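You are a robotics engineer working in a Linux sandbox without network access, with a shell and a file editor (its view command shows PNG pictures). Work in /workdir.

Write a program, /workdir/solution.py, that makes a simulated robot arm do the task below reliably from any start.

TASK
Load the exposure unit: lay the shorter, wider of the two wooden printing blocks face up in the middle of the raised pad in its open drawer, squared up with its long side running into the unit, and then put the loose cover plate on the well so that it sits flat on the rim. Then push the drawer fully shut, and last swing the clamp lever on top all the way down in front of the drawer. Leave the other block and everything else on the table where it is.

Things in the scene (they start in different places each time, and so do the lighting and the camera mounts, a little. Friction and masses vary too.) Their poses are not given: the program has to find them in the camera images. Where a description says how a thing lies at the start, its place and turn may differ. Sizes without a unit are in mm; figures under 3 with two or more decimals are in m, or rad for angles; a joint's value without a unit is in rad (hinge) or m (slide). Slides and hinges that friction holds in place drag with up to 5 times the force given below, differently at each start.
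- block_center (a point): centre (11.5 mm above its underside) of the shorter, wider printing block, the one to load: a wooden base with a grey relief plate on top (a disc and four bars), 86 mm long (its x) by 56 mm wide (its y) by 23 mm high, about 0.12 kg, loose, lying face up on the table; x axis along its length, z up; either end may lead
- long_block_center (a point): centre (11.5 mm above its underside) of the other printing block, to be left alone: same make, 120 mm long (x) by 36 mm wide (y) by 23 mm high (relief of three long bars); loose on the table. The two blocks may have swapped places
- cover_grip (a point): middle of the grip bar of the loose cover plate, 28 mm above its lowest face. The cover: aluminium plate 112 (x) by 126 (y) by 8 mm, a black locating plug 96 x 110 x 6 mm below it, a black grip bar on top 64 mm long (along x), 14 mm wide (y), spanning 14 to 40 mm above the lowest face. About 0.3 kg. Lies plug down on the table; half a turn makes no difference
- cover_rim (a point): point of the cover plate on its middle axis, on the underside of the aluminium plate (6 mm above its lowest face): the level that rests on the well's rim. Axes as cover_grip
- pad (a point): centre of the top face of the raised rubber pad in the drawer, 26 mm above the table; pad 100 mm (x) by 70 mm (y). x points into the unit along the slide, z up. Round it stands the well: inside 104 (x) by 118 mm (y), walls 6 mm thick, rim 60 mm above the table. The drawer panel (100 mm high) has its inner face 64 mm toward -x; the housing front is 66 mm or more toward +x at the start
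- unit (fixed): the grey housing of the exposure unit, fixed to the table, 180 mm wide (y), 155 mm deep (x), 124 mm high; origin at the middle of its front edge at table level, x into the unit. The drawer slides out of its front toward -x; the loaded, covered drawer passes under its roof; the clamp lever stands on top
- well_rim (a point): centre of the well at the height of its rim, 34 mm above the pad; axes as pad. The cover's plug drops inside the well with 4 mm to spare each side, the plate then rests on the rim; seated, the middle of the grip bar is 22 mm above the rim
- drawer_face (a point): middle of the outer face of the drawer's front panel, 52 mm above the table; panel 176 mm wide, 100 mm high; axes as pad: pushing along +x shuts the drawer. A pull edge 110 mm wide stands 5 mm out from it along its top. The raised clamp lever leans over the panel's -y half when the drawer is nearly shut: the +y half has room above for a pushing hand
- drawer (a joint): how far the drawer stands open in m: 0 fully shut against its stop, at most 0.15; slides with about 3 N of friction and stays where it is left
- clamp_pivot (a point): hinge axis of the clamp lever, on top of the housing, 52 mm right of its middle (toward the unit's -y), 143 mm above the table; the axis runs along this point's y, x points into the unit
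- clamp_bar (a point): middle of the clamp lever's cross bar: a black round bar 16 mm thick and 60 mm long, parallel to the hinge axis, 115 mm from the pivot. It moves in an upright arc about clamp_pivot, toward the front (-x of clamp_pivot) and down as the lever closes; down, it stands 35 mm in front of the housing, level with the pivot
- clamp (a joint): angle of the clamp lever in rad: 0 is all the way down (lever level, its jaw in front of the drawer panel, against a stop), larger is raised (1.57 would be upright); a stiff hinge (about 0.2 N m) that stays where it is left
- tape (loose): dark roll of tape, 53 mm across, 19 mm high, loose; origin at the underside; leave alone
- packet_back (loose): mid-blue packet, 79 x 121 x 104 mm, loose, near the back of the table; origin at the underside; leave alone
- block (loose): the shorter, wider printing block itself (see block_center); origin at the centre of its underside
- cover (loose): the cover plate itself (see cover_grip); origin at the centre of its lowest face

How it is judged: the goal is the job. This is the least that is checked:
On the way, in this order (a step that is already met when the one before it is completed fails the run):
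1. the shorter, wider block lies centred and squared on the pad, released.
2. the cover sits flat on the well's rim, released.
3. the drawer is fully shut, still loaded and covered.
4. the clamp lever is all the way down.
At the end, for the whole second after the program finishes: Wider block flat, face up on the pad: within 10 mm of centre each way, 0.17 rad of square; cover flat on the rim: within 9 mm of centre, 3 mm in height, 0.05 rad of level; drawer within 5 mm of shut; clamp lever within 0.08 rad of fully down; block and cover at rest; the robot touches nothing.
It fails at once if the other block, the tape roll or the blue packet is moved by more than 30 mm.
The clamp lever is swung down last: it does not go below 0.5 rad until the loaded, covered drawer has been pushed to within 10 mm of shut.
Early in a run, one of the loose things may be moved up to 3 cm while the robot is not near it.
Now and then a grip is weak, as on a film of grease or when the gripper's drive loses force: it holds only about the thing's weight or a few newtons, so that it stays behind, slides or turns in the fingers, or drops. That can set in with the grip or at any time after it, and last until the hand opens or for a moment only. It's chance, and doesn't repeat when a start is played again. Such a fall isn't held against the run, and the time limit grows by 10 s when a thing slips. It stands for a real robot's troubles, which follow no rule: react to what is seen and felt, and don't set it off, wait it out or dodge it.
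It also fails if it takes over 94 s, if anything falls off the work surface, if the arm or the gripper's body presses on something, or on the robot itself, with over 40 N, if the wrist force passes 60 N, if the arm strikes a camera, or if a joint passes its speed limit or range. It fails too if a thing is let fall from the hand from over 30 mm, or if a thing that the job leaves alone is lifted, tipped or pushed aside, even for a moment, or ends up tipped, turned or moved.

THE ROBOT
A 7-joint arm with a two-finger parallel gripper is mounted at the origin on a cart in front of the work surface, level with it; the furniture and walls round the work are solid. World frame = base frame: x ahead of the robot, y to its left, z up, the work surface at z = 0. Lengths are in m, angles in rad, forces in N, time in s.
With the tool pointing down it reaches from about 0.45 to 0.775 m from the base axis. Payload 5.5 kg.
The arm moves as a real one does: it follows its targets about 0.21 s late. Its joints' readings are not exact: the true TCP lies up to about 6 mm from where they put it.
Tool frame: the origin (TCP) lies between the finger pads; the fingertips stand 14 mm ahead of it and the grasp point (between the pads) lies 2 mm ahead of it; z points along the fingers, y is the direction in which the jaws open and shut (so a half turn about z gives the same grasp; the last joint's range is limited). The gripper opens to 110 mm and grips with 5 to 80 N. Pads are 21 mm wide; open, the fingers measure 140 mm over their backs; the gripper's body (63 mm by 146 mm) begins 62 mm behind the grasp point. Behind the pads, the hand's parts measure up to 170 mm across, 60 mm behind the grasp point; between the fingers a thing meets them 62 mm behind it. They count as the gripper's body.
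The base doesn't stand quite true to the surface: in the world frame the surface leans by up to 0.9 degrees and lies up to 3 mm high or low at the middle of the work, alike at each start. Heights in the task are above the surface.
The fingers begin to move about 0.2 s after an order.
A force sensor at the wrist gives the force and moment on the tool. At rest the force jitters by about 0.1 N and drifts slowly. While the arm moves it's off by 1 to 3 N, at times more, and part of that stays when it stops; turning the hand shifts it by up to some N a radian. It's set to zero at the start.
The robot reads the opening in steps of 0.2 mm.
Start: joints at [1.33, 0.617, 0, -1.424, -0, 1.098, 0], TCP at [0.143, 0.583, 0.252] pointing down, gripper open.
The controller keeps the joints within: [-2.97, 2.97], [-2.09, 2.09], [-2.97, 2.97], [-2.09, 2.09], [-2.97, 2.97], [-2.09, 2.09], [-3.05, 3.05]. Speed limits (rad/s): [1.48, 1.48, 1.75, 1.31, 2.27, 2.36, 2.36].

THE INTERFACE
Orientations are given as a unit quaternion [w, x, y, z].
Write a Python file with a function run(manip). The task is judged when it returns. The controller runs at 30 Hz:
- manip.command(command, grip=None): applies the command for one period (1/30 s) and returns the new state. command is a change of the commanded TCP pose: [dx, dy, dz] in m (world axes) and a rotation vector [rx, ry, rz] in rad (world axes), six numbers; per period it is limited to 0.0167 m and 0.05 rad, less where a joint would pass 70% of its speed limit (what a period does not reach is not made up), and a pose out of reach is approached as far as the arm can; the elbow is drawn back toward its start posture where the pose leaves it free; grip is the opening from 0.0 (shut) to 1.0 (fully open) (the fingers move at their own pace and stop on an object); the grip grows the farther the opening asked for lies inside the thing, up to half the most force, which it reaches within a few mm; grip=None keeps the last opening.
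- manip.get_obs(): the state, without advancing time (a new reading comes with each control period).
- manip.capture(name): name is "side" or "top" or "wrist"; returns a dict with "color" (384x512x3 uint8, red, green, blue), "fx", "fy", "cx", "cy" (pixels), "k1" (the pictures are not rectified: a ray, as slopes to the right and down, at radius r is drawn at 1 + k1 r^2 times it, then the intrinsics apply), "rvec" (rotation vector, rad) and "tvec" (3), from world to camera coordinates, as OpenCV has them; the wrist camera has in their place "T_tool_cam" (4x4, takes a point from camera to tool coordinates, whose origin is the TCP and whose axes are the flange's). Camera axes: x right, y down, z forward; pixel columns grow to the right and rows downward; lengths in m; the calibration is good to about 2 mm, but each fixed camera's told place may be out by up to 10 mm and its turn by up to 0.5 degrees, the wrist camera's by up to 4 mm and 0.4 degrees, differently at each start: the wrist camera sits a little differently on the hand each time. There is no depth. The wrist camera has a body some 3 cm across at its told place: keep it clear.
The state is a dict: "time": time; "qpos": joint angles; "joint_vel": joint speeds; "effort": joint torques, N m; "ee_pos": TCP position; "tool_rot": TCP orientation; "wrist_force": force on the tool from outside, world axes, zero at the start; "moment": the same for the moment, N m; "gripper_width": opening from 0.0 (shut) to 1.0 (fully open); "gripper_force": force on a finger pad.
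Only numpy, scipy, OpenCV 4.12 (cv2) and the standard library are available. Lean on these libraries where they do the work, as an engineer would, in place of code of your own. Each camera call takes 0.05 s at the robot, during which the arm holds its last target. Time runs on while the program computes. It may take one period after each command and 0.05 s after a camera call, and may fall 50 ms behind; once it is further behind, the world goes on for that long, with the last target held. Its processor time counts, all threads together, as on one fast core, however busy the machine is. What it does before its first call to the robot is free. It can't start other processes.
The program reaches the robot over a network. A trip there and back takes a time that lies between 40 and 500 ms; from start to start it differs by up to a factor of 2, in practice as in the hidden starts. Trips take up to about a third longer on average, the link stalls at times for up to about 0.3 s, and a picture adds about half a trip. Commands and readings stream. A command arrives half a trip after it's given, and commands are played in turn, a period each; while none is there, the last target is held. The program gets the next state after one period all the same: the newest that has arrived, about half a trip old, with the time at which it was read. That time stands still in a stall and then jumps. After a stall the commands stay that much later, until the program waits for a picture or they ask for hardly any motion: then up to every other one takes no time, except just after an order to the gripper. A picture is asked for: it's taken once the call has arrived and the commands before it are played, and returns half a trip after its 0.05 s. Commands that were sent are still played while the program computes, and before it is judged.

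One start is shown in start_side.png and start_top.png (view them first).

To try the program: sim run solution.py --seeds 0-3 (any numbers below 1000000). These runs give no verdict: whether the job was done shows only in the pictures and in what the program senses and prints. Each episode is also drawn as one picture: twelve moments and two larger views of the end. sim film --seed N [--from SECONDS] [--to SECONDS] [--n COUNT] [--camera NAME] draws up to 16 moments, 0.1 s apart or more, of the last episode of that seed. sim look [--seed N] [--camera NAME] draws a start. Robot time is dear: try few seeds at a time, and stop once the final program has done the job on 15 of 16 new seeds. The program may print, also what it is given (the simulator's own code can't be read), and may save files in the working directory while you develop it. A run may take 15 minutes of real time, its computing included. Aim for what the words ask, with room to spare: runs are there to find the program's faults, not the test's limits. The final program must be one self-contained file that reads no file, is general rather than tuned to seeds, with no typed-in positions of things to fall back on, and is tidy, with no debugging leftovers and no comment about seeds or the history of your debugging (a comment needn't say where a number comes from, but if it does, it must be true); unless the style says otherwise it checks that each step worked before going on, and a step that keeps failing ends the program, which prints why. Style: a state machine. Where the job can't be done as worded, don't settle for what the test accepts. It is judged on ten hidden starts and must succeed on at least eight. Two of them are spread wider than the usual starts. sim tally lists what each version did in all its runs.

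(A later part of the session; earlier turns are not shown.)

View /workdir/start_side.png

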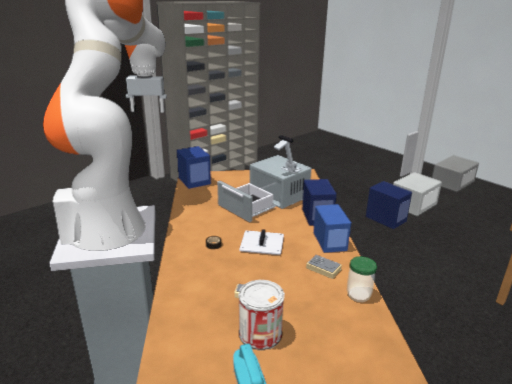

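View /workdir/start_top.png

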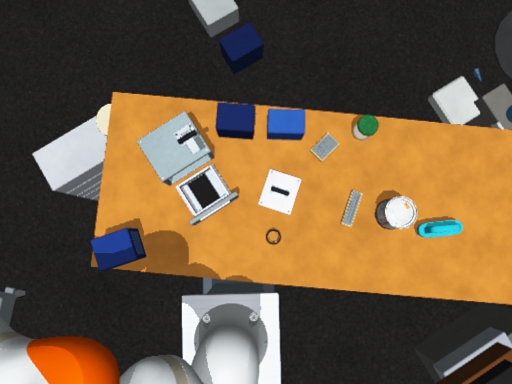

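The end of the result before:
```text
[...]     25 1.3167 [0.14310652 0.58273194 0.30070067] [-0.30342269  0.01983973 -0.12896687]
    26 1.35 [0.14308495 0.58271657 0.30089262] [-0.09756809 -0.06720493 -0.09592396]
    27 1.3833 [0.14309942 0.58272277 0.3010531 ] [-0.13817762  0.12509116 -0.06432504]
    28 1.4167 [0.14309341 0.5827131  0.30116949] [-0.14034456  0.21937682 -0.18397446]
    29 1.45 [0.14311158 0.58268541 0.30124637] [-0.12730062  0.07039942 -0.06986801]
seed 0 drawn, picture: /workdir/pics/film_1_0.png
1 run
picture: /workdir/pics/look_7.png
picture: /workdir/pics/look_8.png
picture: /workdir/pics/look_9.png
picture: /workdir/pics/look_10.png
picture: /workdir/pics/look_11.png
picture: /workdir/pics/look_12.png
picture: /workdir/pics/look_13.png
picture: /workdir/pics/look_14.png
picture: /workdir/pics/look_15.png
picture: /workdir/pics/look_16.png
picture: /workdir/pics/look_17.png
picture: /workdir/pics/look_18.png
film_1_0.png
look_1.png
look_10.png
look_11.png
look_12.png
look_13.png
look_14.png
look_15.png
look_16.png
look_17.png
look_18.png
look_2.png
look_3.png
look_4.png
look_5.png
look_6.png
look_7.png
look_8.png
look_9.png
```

```bash
cd /workdir; python3 -c "
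import cv2,numpy as np
ims=[cv2.imread(f'pics/look_{i}.png')[40:320] for i in range(7,19)]
cv2.imwrite('m.png',np.vstack([np.hstack(ims[i:i+3]) for i in (0,3,6,9)]))
"; ls d
```

View /workdir/m.png

View /workdir/d/p0_wrist.png

View /workdir/pics/film_1_0.png

```text
p0_side.png
p0_top.png
p0_wrist.png
```

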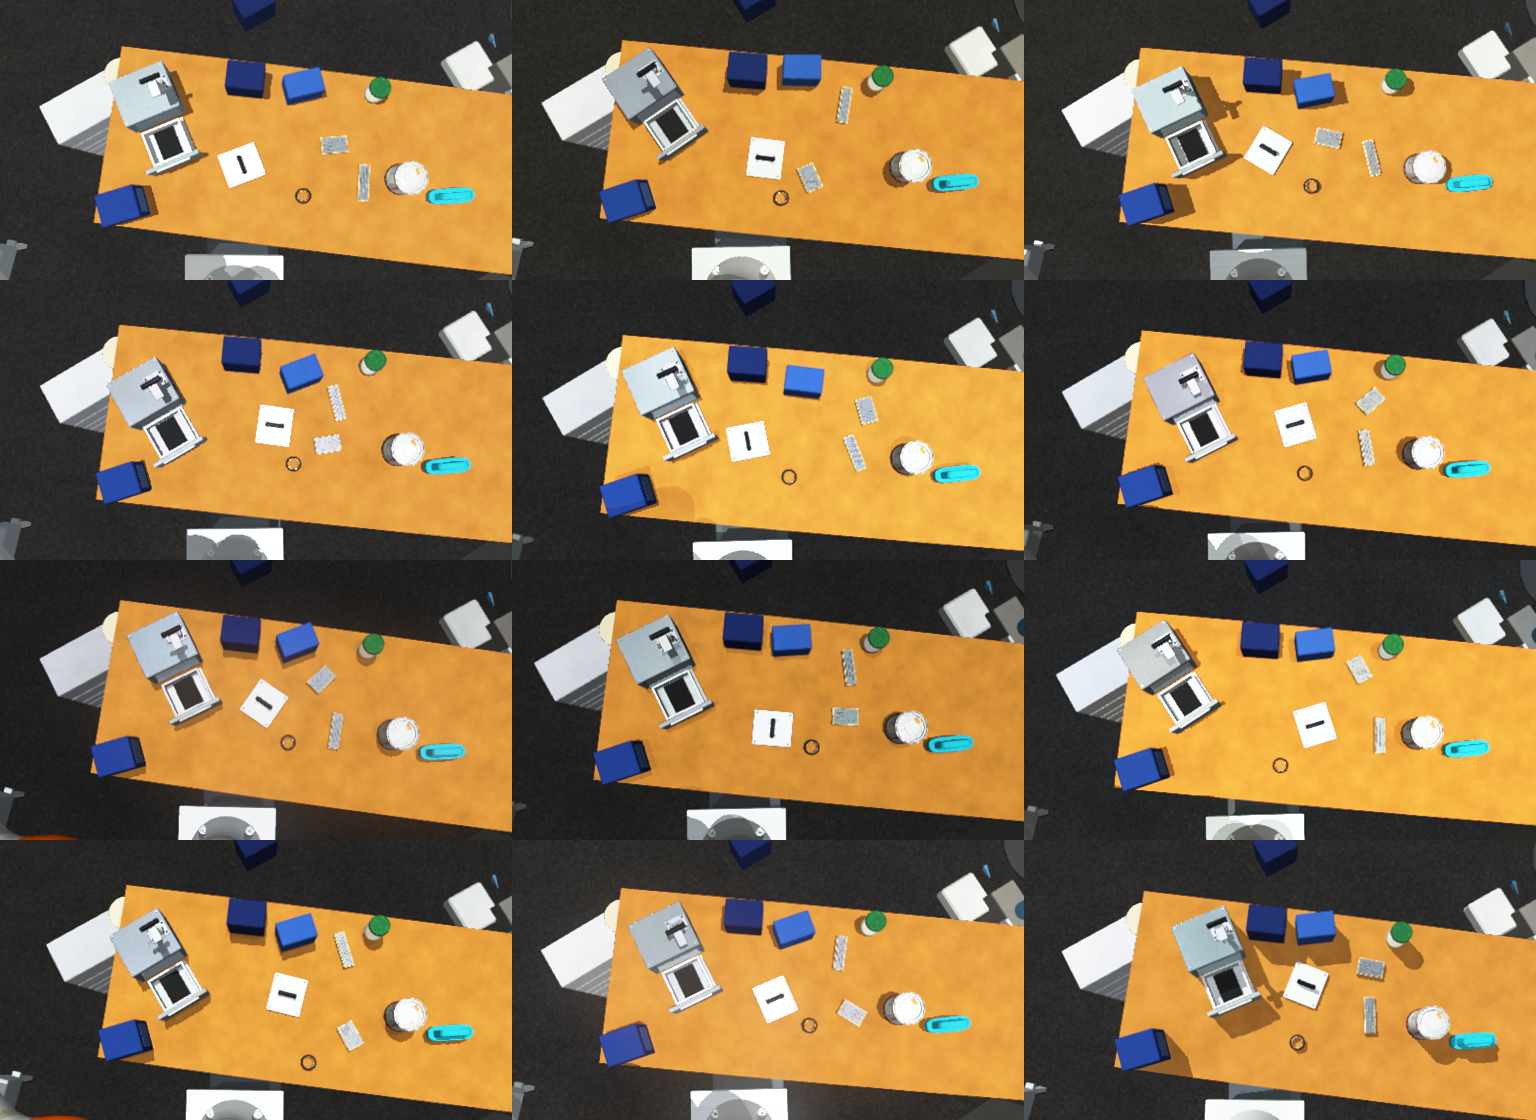

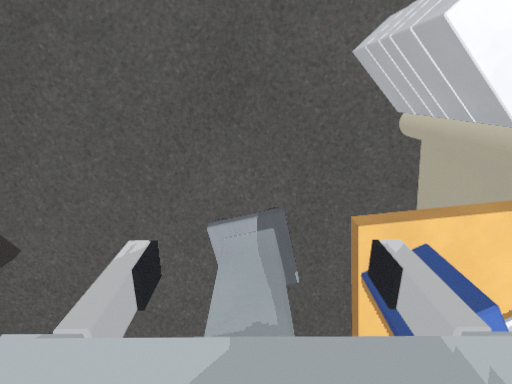

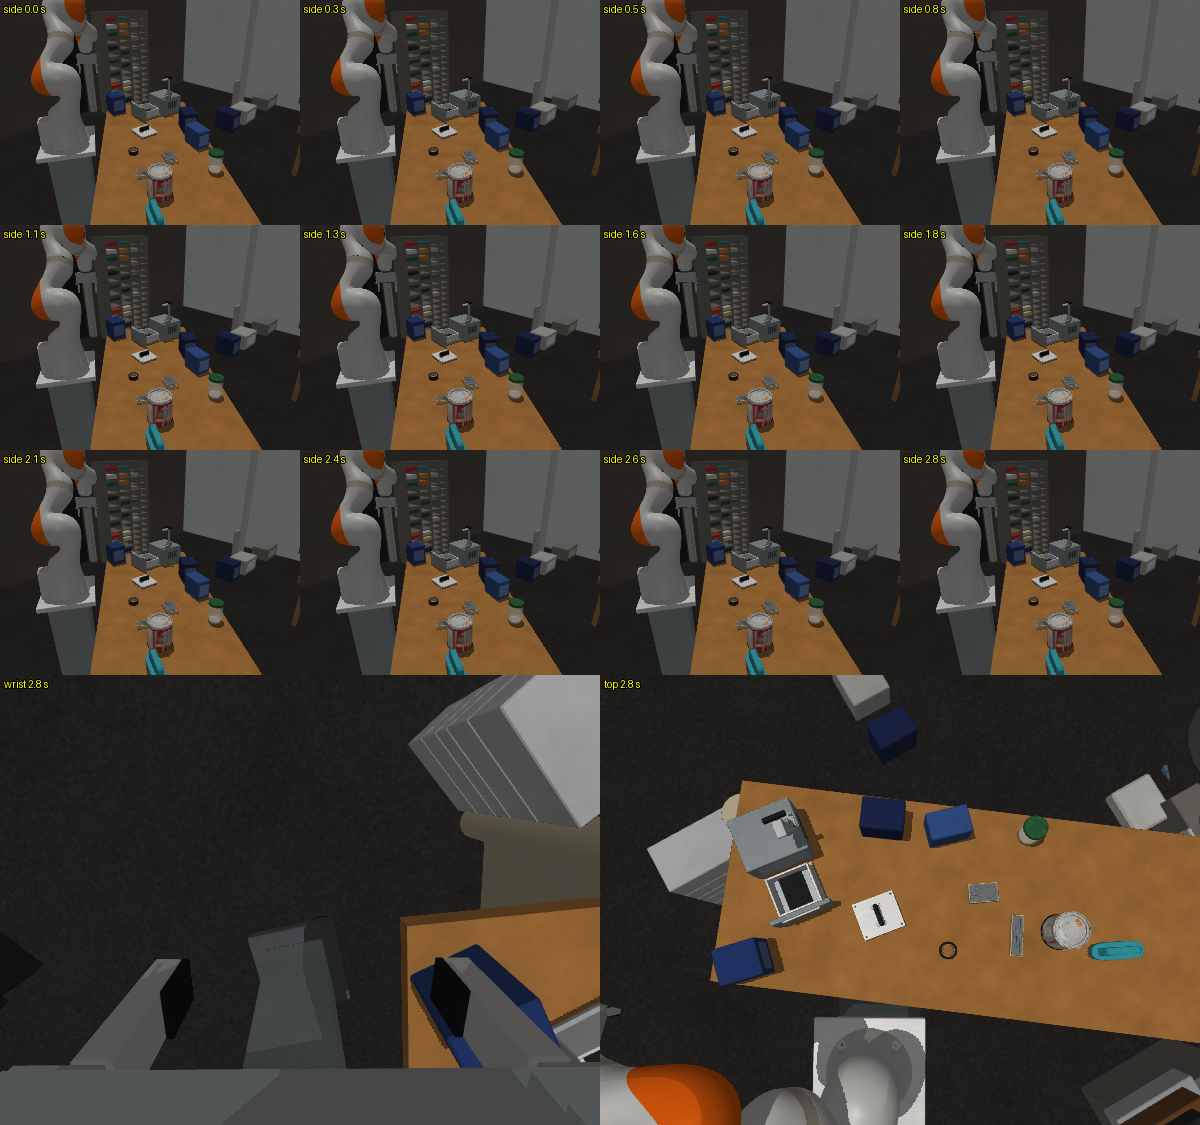

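```bash
cd /workdir; cat > t.py <<'E'
import cv2,numpy as np
K=np.array([[446.887,0,260.144],[0,446.887,190.936],[0,0,1]]);D=np.array([-0.04464,0,0,0])
r=np.array([ 2.16857316, -2.16938057,  0.10251424]);t=np.array([-0.08350407,  0.49284698,  1.4351515 ])
R=cv2.Rodrigues(r)[0];C=-R.T@t;print(C)
def bp(u,v,z):
    n=cv2.undistortPoints(np.array([[[u,v]]],float),K,D)[0,0];d=R.T@[*n,1];return C+d*(z-C[2])/d[2]
for n,p in dict(pad=(168,185,.026),cover=(241,204,.014),blk=(335,185,.023),lng=(364,222,.023),tape=(303,236,.019),bar=(150,121,.245),can=(408,218,.13),jar=(380,128,.1),pk=(304,125,.104)).items(): q=bp(*p);print(n,q.round(3),np.hypot(*q[:2]).round(3),np.degrees(np.arctan2(q[1],q[0])).round(1))
im=cv2.imread('d/p0_top.png');s=cv2.imread('d/p0_side.png')
cv2.imwrite('m.png',np.hstack([cv2.resize(im[90:230,90:230],None,fx=5,fy=5,interpolation=cv2.INTER_CUBIC),cv2.resize(s[100:240,200:340],None,fx=5,fy=5,interpolation=cv2.INTER_CUBIC)]))
E
python3 t.py
```

View /workdir/m.png

```text
[ 0.34932561 -0.08954315  1.47630774]
pad [0.512 0.218 0.026] 0.557 23.1
cover [ 0.451 -0.021  0.014] 0.451 -2.6
blk [ 0.512 -0.329  0.023] 0.609 -32.7
lng [ 0.391 -0.421  0.023] 0.575 -47.1
tape [ 0.346 -0.223  0.019] 0.412 -32.8
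bar [0.67  0.227 0.245] 0.707 18.7
can [ 0.4   -0.531  0.13 ] 0.665 -53.0
jar [ 0.684 -0.461  0.1  ] 0.825 -34.0
pk [ 0.693 -0.222  0.104] 0.727 -17.7
```

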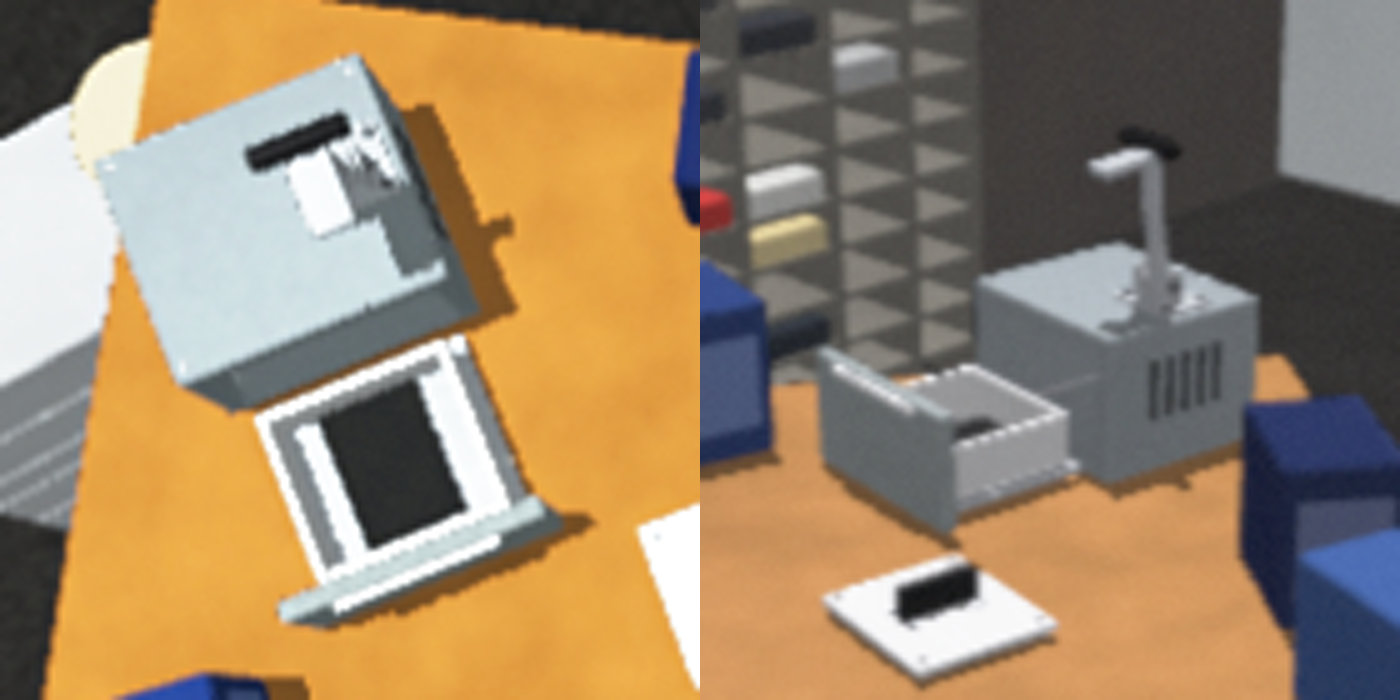

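```bash
cd /workdir; cat > p1.py <<'E'
import numpy as np, cv2, pickle
from scipy.spatial.transform import Rotation as Ro
def down(yaw,tilt=0):  # camera toward yaw
    return Ro.from_euler('z',yaw)*Ro.from_matrix(np.diag([-1.,1,-1]))*Ro.from_euler('y',tilt)
def rot(o): return Ro.from_quat(np.roll(o['tool_rot'],-1))
def run(m):
    o=m.get_obs(); S=dict(p=o['ee_pos'].copy(),R=rot(o)); shots=[]; log=[]
    def go(p,R,g=None):
        p=np.array(p);d=p-S['p'];w=(R*S['R'].inv()).as_rotvec()
        n=int(30*max(np.linalg.norm(d)/.2,np.linalg.norm(w)/.8,.5))
        s=np.diff((1-np.cos(np.linspace(0,np.pi,n+1)))/2)
        for k in s: log.append((np.r_[d*k,w*k],m.command(np.r_[d*k,w*k],g)))
        for k in range(24): o=m.command(np.zeros(6));log.append((np.zeros(6),o))
        print(o['time'],(o['ee_pos']-p).round(4),(rot(o)*R.inv()).as_rotvec().round(4),o['qpos'].round(2),o['wrist_force'].round(1))
        S.update(p=p,R=R)
        c=m.capture('wrist');shots.append((c,m.get_obs()))
    top=m.capture('top');side=m.capture('side')
    a=np.radians(22);u=np.array([np.cos(a),np.sin(a),0]);v=np.array([-u[1],u[0],0]);P=np.array([.512,.218,0]);Z=np.array([0,0,1.])
    go(P-.05*u+.28*Z,down(a))
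    go(P+.03*u+.33*Z,down(a))
    go(P-.06*u+.18*Z,down(a))
    go(P-.06*u+.20*Z,down(a,-.4))
    go(P-.06*u+.20*Z+.08*v,down(a-.7,-.4))
    go([.451,-.021,.2],down(.3))
    go([.451,-.021,.1],down(.3))
    go([.512,-.329,.18],down(-1.2))
    go([.512,-.329,.08],down(-1.55))
    go([.512,-.329,.12],down(-1.55),0.)
    pickle.dump((top,side,shots,log),open('/workdir/d/p1.pk','wb'))
E
sim run p1.py --seeds 0; python3 -c "
import pickle,cv2,numpy as np
t,s,sh,l=pickle.load(open('d/p1.pk','rb'))
ims=[c['color'][...,::-1] for c,o in sh];ims+=[ims[0]*0]*2
cv2.imwrite('m.png',np.vstack([np.hstack(ims[i:i+3]) for i in (0,3,6,9)]))"
```

View /workdir/m.png

```text
seed 0: ran (21.28 s)
  peaks (forces smoothed over 0.04 s; joint_speed as a share of its limit): {'wrist_N': 2.41, 'joint_speed': 0.7}
  printed:
    3.55 [-0. -0. -0.] [-0.      0.0001  0.0001] [ 0.57  0.4  -0.21 -1.7   0.09  1.05 -0.06] [ 0.6 -0.5  0.1]
    5.05 [-0.0023 -0.0009 -0.0016] [-0.  0.  0.] [ 0.49  0.51 -0.13 -1.39  0.07  1.25 -0.03] [ 0.4 -0.5 -0.1]
    6.8583 [-0.0022 -0.0009 -0.0015] [-0.0001  0.0001  0.    ] [ 0.46  0.51 -0.07 -1.82  0.05  0.8  -0.02] [ 0.5 -0.3  0.1]
    8.3 [0.0065 0.0029 0.0006] [-0.0037  0.0087 -0.0001] [ 0.47  0.35 -0.07 -2.09  0.04  0.31 -0.01] [ 0.8 -0.6  0.3]
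    10.1083 [ 0.0122 -0.0122 -0.0001] [0.0031 0.0118 0.1409] [ 1.13  0.46 -0.55 -1.99 -0.11  0.48  0.93] [ 0.6 -1.3  0.7]
    12.4833 [ 0.0098  0.0179 -0.0003] [ 0.0439 -0.0157  0.0674] [ 0.09  0.41 -0.15 -1.92  0.14  0.8  -0.51] [ 0.7 -0.2  0.1]
    13.9333 [ 0.0098  0.0179 -0.0002] [ 0.0439 -0.0156  0.0675] [ 0.04  0.61 -0.09 -1.96  0.18  0.57 -0.55] [ 0.8 -0.3  0.4]
    16.7333 [ 0.0098  0.0179 -0.0003] [-0.0125 -0.0449  0.0676] [-0.34  0.72 -0.3  -1.49  0.27  0.93  0.4 ] [ 0.3 -1.6  0.1]
    18.2667 [ 0.0098  0.0179 -0.0003] [-0.0271 -0.0378  0.0678] [-0.39  0.87 -0.22 -1.52  0.25  0.74  0.77] [-0.  -1.9  0.1]
    19.8 [ 0.0098  0.0179 -0.0004] [-0.0271 -0.0379  0.0675] [-0.43  0.79 -0.15 -1.52  0.15  0.8   0.84] [ 0.1 -1.6  0.2]
seed 0 drawn, picture: /workdir/pics/film_2_0.png
1 run
```

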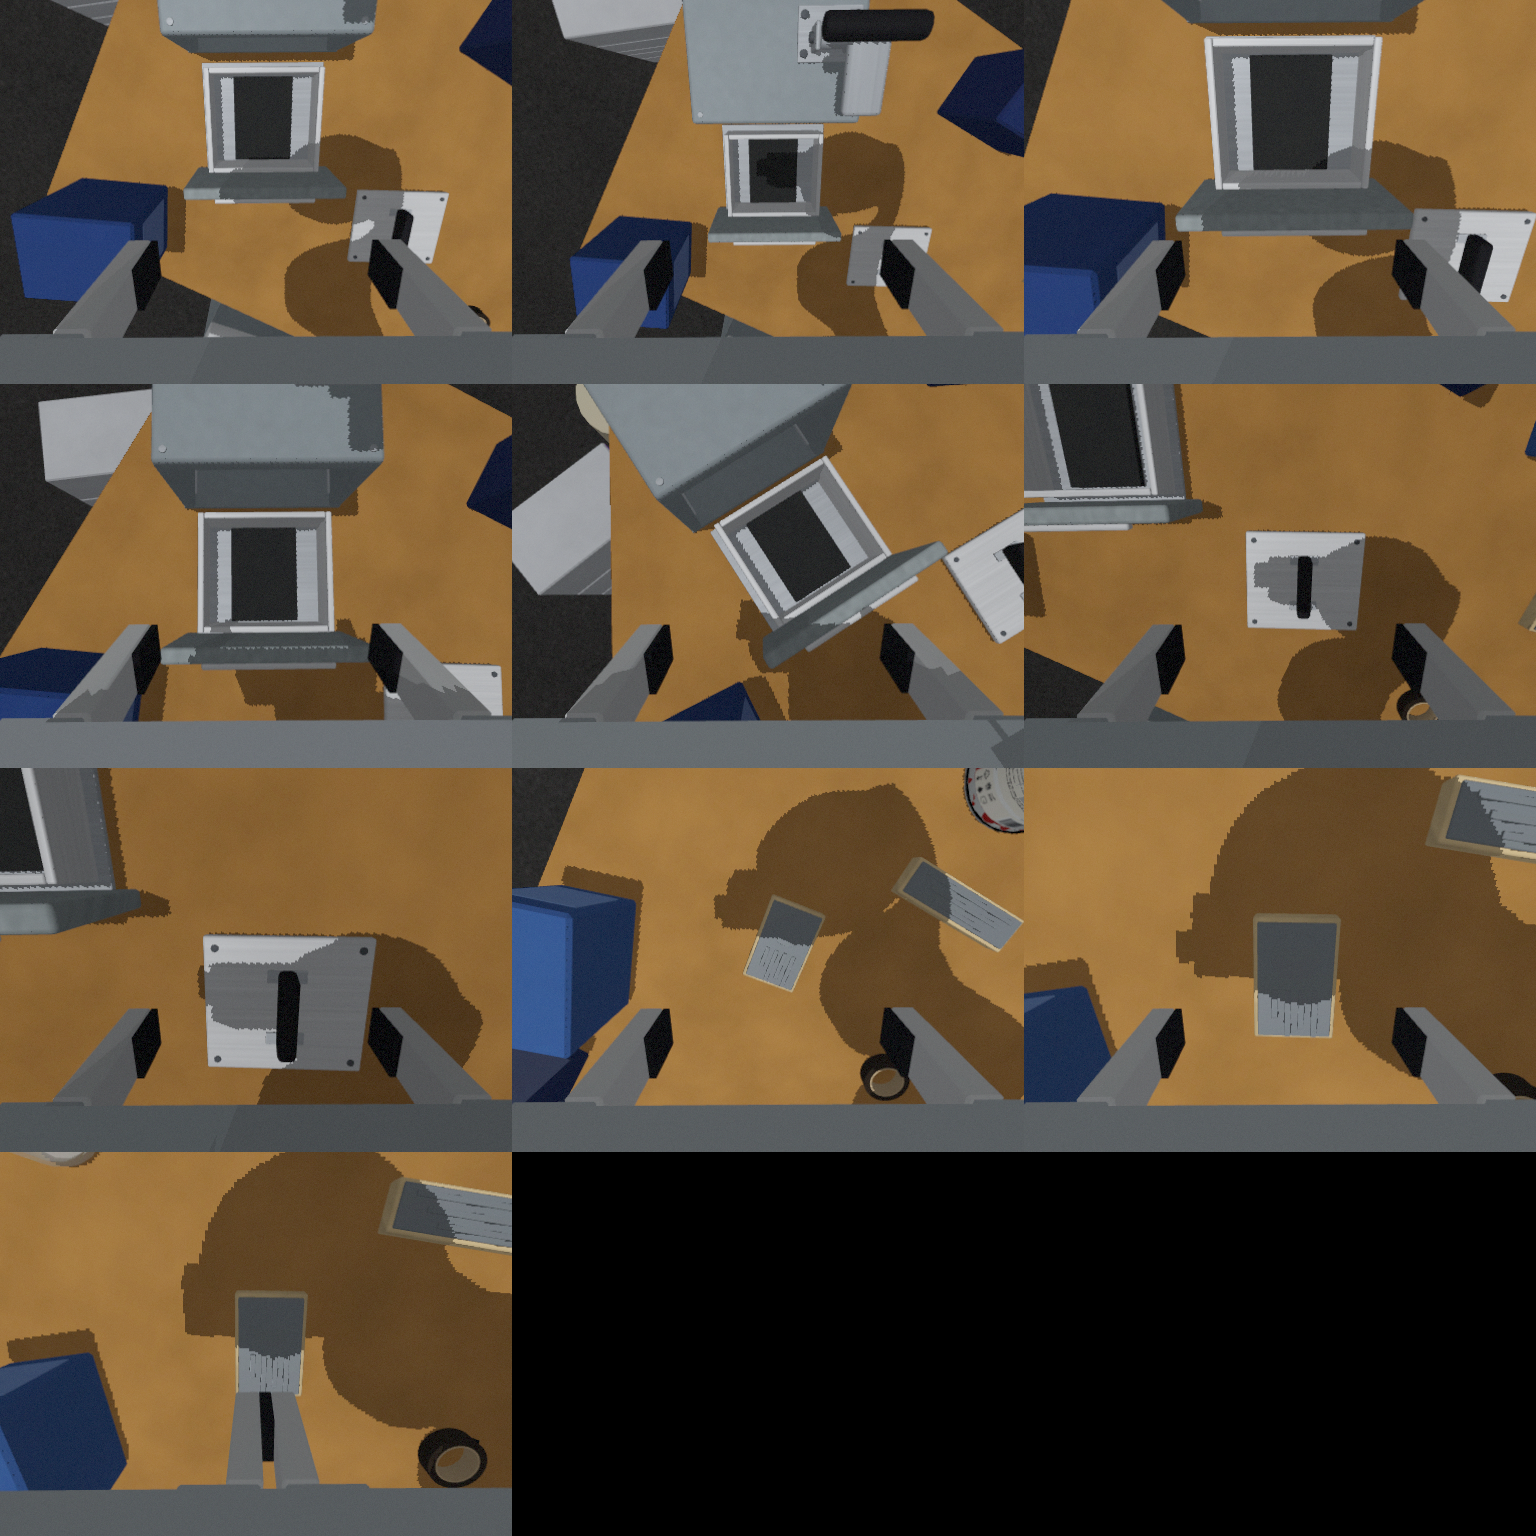

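```bash
cd /workdir; python3 -c "
import pickle,cv2,numpy as np
t,s,sh,l=pickle.load(open('d/p1.pk','rb'))
ims=[c['color'][...,::-1] for c,o in sh]
z=lambda i,x,y,w,h,k:cv2.resize(ims[i][y:y+h,x:x+w],None,fx=k,fy=k,interpolation=cv2.INTER_NEAREST)
cv2.imwrite('m.png',np.vstack([np.hstack([z(2,140,0,270,240,3),z(1,170,0,270,240,3)]),np.hstack([z(8,110,130,162,144,5),z(8,275,190,162,144,5)])]))
"; for s in $(seq 12 47); do sim look --seed $s --camera top >/dev/null; done;python3 -c "
import cv2,numpy as np
ims=[cv2.imread(f'pics/look_{i}.png')[70:280,80:450] for i in range(19,55)]
cv2.imwrite('m2.png',np.vstack([np.hstack(ims[i:i+5]) for i in range(0,35,5)]))
"
```

View /workdir/m.png

View /workdir/m2.png

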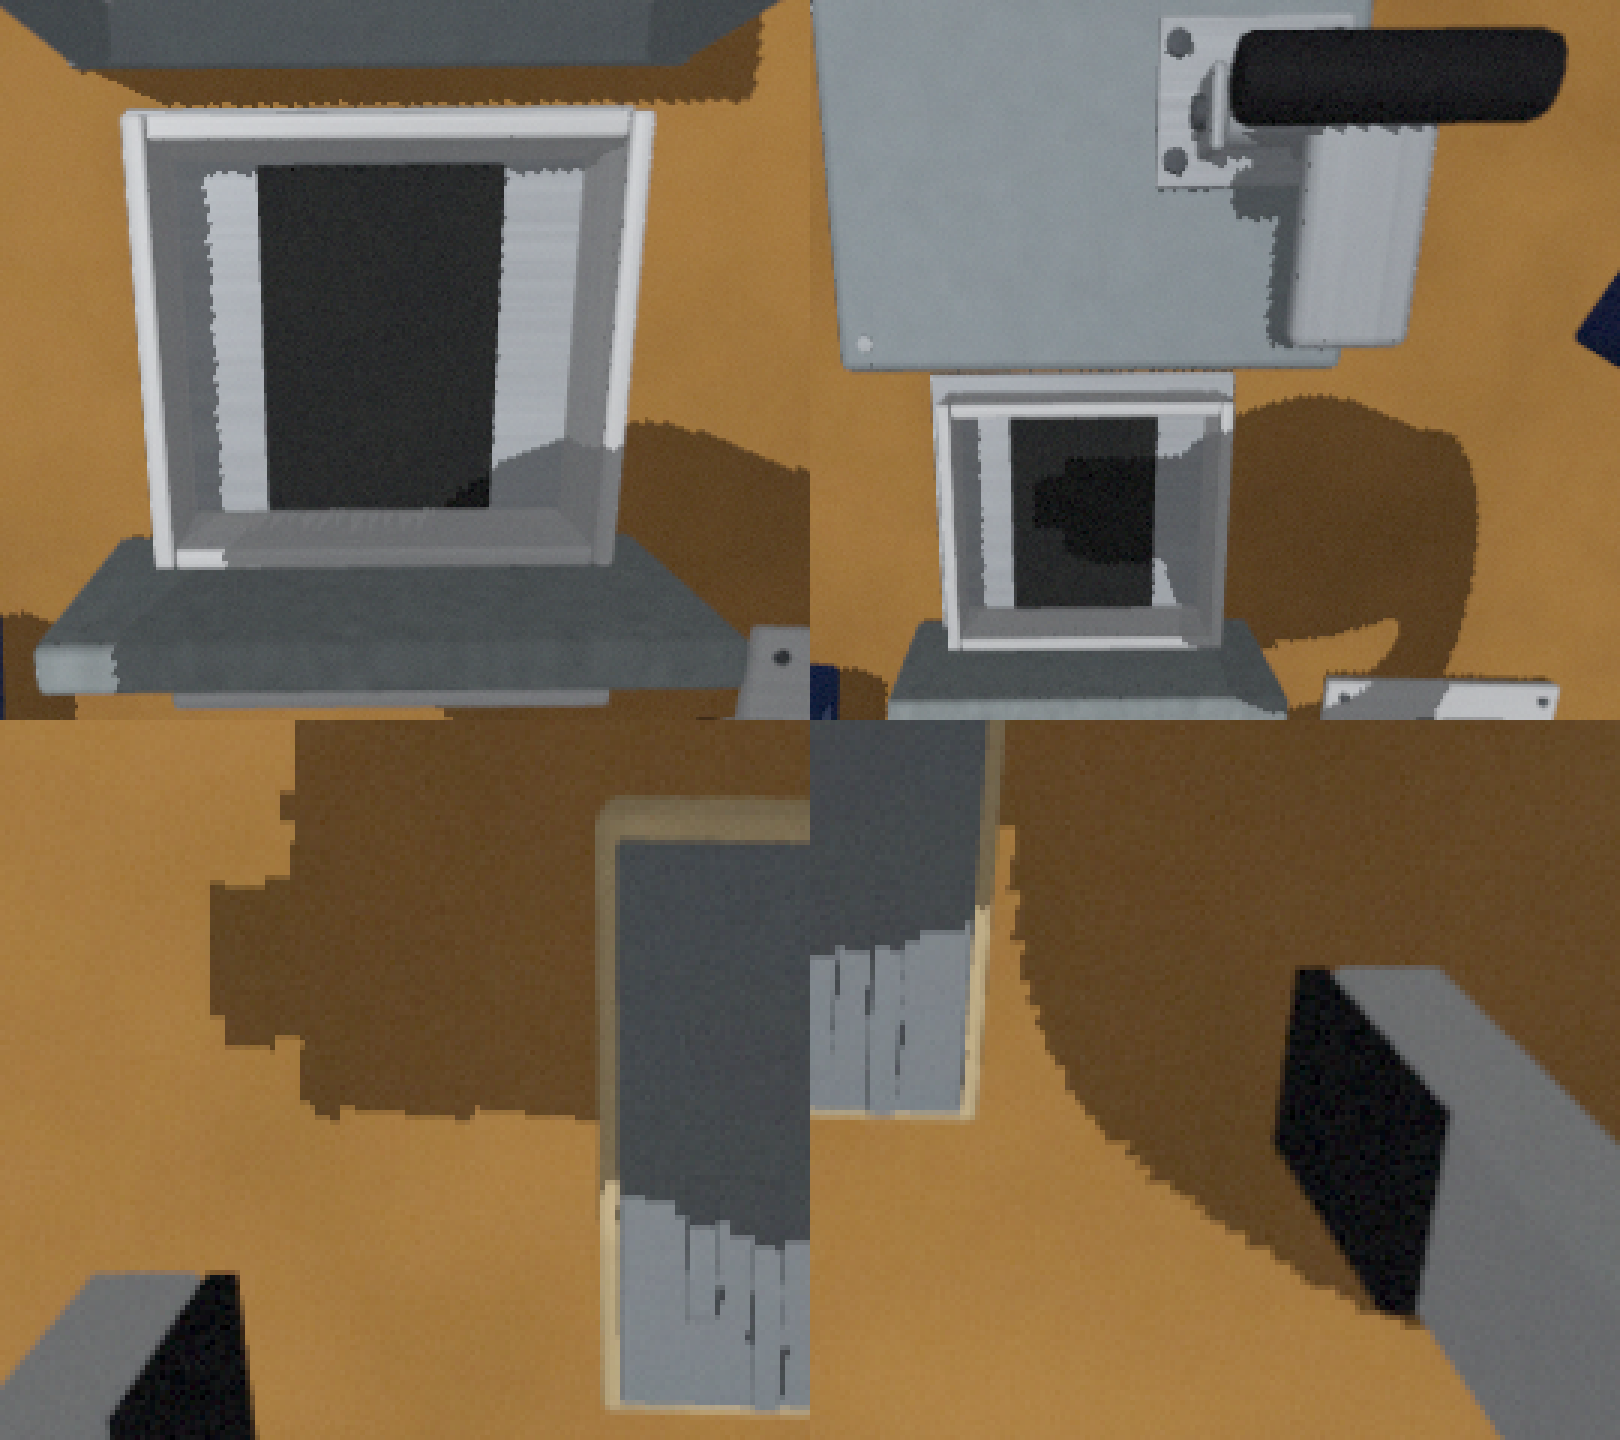

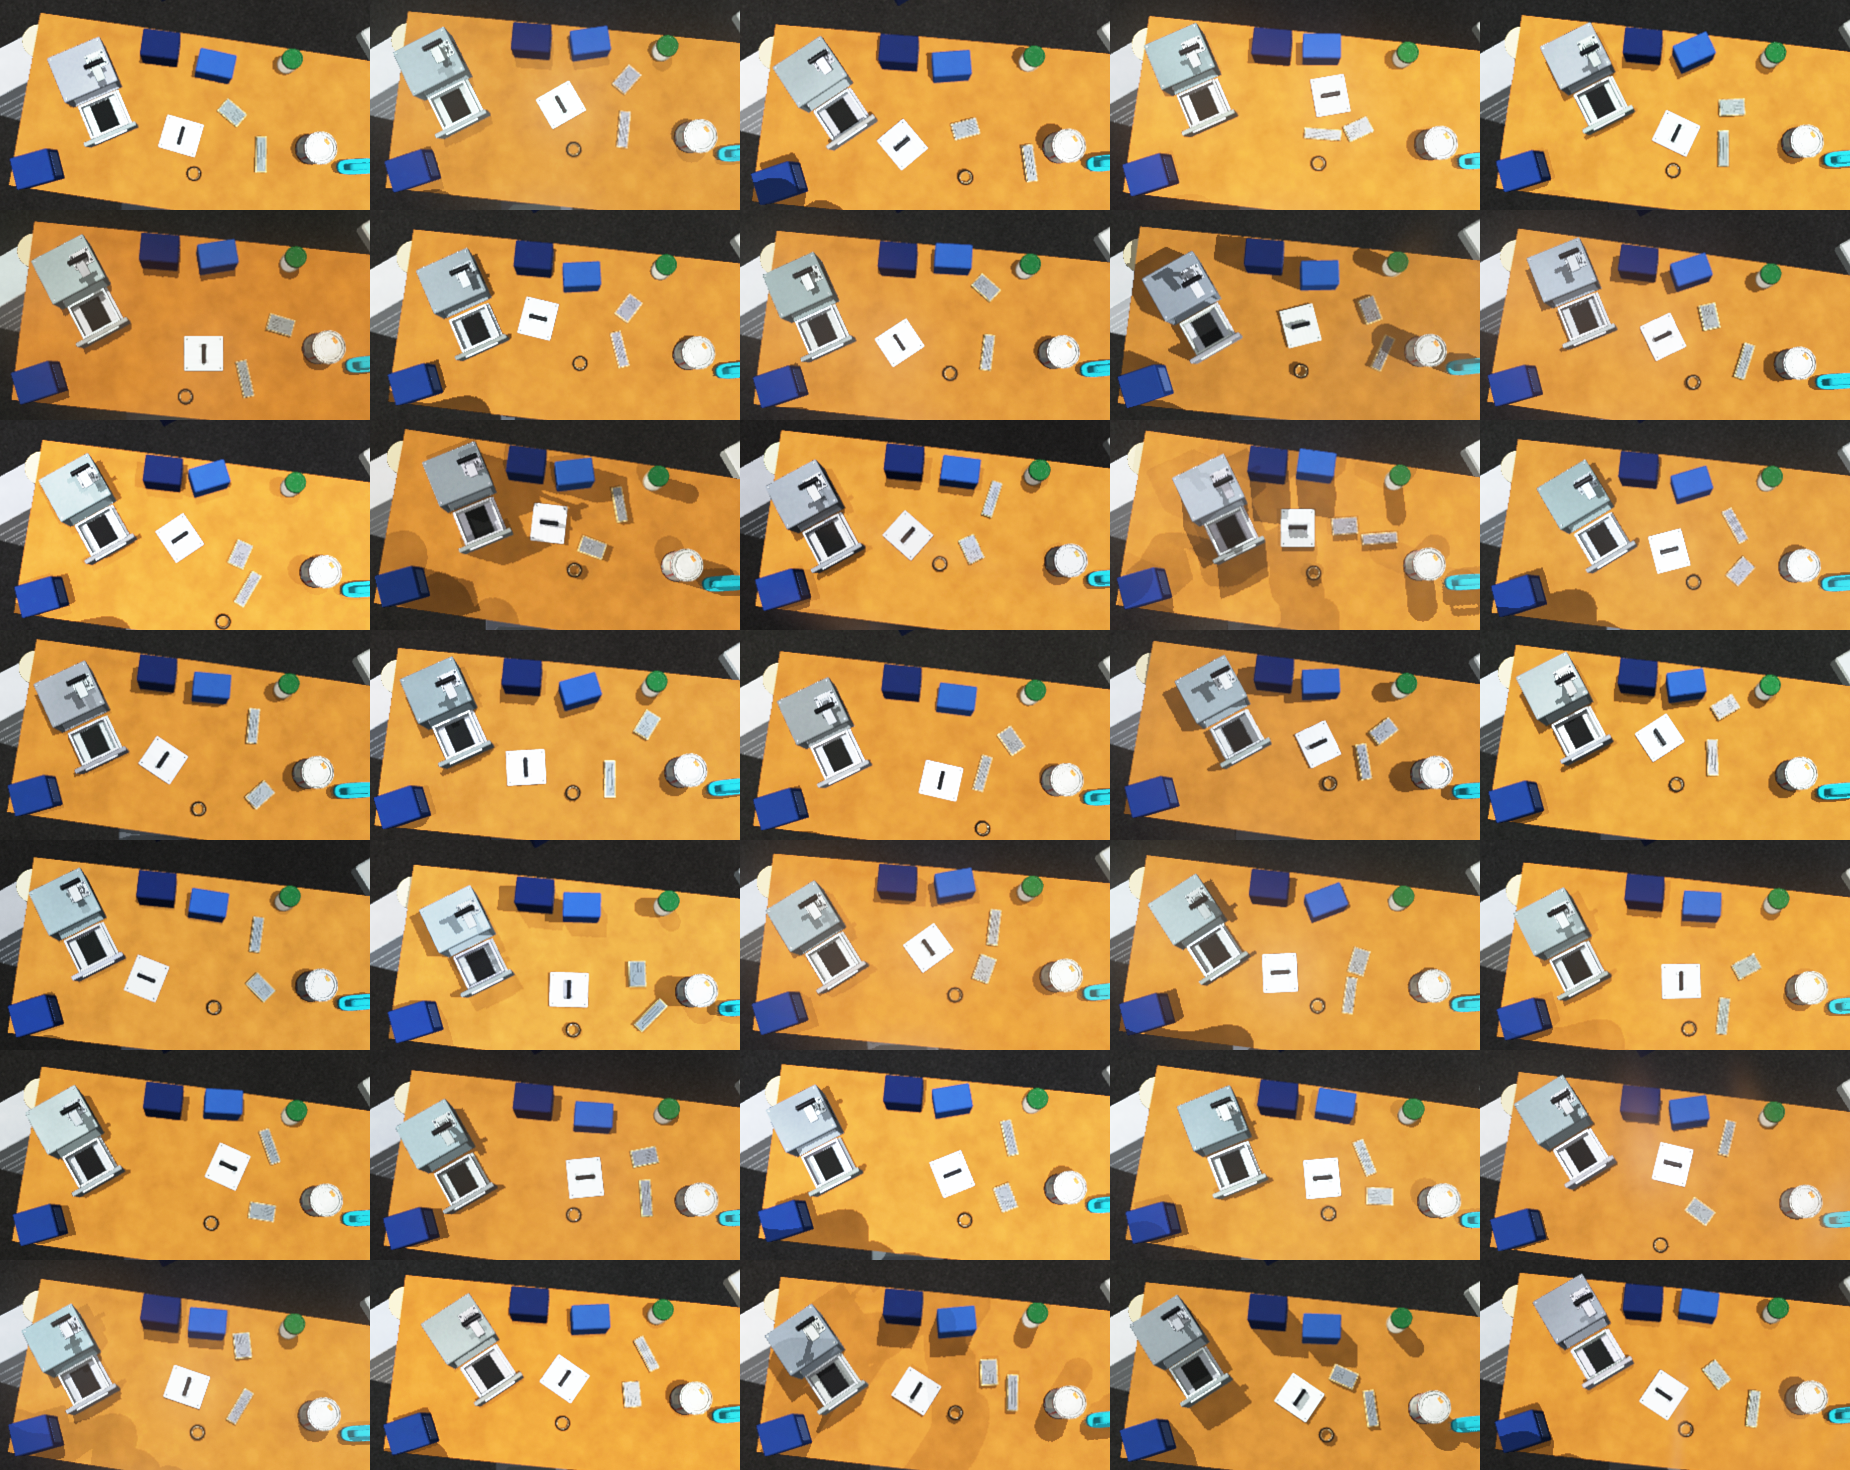

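```bash
cd /workdir; cat > t.py <<'E'
import pickle,cv2,numpy as np
from scipy.spatial.transform import Rotation as Ro
t,s,sh,l=pickle.load(open('d/p1.pk','rb'))
def cam(i,tool=False):
    c,o=sh[i];T=np.eye(4)
    if not tool: T[:3,:3]=Ro.from_quat(np.roll(o['tool_rot'],-1)).as_matrix();T[:3,3]=o['ee_pos']
    return c,T@c['T_tool_cam']
def bev(i,F,z,ext,res,tool=False):
    c,T=cam(i,tool);xs=np.arange(ext[1],ext[0],-res);ys=np.arange(ext[3],ext[2],-res)
    X,Y=np.meshgrid(xs,ys,indexing='ij');P=np.stack([X,Y,X*0+z,X*0+1],-1)@(np.linalg.inv(T)@F).T
    n=P[...,:2]/P[...,2:3];n*=1+c['k1']*(n**2).sum(-1,keepdims=True)
    im=cv2.remap(c['color'][...,::-1].copy(),(n[...,0]*c['fx']+c['cx']).astype('f'),(n[...,1]*c['fy']+c['cy']).astype('f'),cv2.INTER_LINEAR)
    k=int(round(.01/res));im[::k,::4]=(0,255,0);im[::4,::k]=(0,255,0);return im
def fr(x,y,a):
    F=np.eye(4);F[:3,:3]=Ro.from_euler('z',a).as_matrix();F[:2,3]=x,y;return F
e=(-.07,.07,-.07,.07)
r1=np.hstack([bev(i,F,z,e,.00025)[:560,:560] for i,F,z in [(6,fr(.451,-.021,.33),.014),(5,fr(.451,-.021,.33),.014),(8,fr(.512,-.329,-1.5),.022)]])
e=(-.12,.16,-.14,.14);F=fr(.512,.218,np.radians(22))
r2=np.hstack([bev(i,F,z,e,.0005)[:560,:560] for i,z in [(2,.102),(0,.124),(1,.124)]])
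cv2.imwrite('m.png',np.vstack([r1,r2]))
# finger corners
c,T=cam(8,True)
def bp(u,v,ax,val):
    d=T[:3,:3]@[(u-c['cx'])/c['fx'],(v-c['cy'])/c['fy'],1];return (T[:3,3]+d*(val-T[ax,3])/d[ax])*1000
R=lambda X,Y:(275+(X-810)/5-.5,190+(Y-720)/5-.5)
L=lambda X,Y:(110+X/5-.5,130+(Y-720)/5-.5)
for n,p in dict(tip=R(1297,968),tipfar=R(1275,1143),padback=R(1448,1110),padbackfar=R(1417,1320),padout=R(1333,968),fingout=R(1440,968),Ltip=L(238,1274),Lout=L(93,1274)).items(): print(n,bp(*p,2,.014).round(1),bp(*p,0,-.0105).round(1),bp(*p,0,.0105).round(1))
for i in (8,9):
  print(sh[i][1]['gripper_width'])
print(bp(262,335,2,-.06),bp(488,333,0,-.0105),bp(50,333,0,-.0105))
E
python3 t.py
```

View /workdir/m.png

```text
tip [ -9.1 -55.8  14. ] [-10.5 -54.6  11.3] [ 10.5 -72.4  51.3]
tipfar [ 11.8 -56.1  14. ] [-10.5 -41.4 -18.9] [ 10.5 -55.2  12.1]
padback [  7.7 -74.   14. ] [-10.5 -57.7 -14.1] [ 10.5 -76.4  18.3]
padbackfar [ 34.9 -74.7  14. ] [-10.5 -43.5 -39.5] [ 10.5 -58.  -14.7]
padout [ -9.1 -59.5  14. ] [-10.5 -58.3  11.3] [ 10.5 -77.1  51.3]
fingout [ -9.1 -70.5  14. ] [-10.5 -69.   11.3] [ 10.5 -91.1  51.3]
Ltip [-8.4 54.7 14. ] [-10.5  53.3  10. ] [10.5 67.6 49.5]
Lout [-8.3 69.7 14. ] [-10.5  67.8   9.9] [10.5 86.4 49.5]
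0.9995656108597286
0.00383710407239819
[-19.6222131    2.79881236 -60.        ] [-10.5        -67.105854   -49.85622634] [-10.5         67.63986247 -49.92990179]
```

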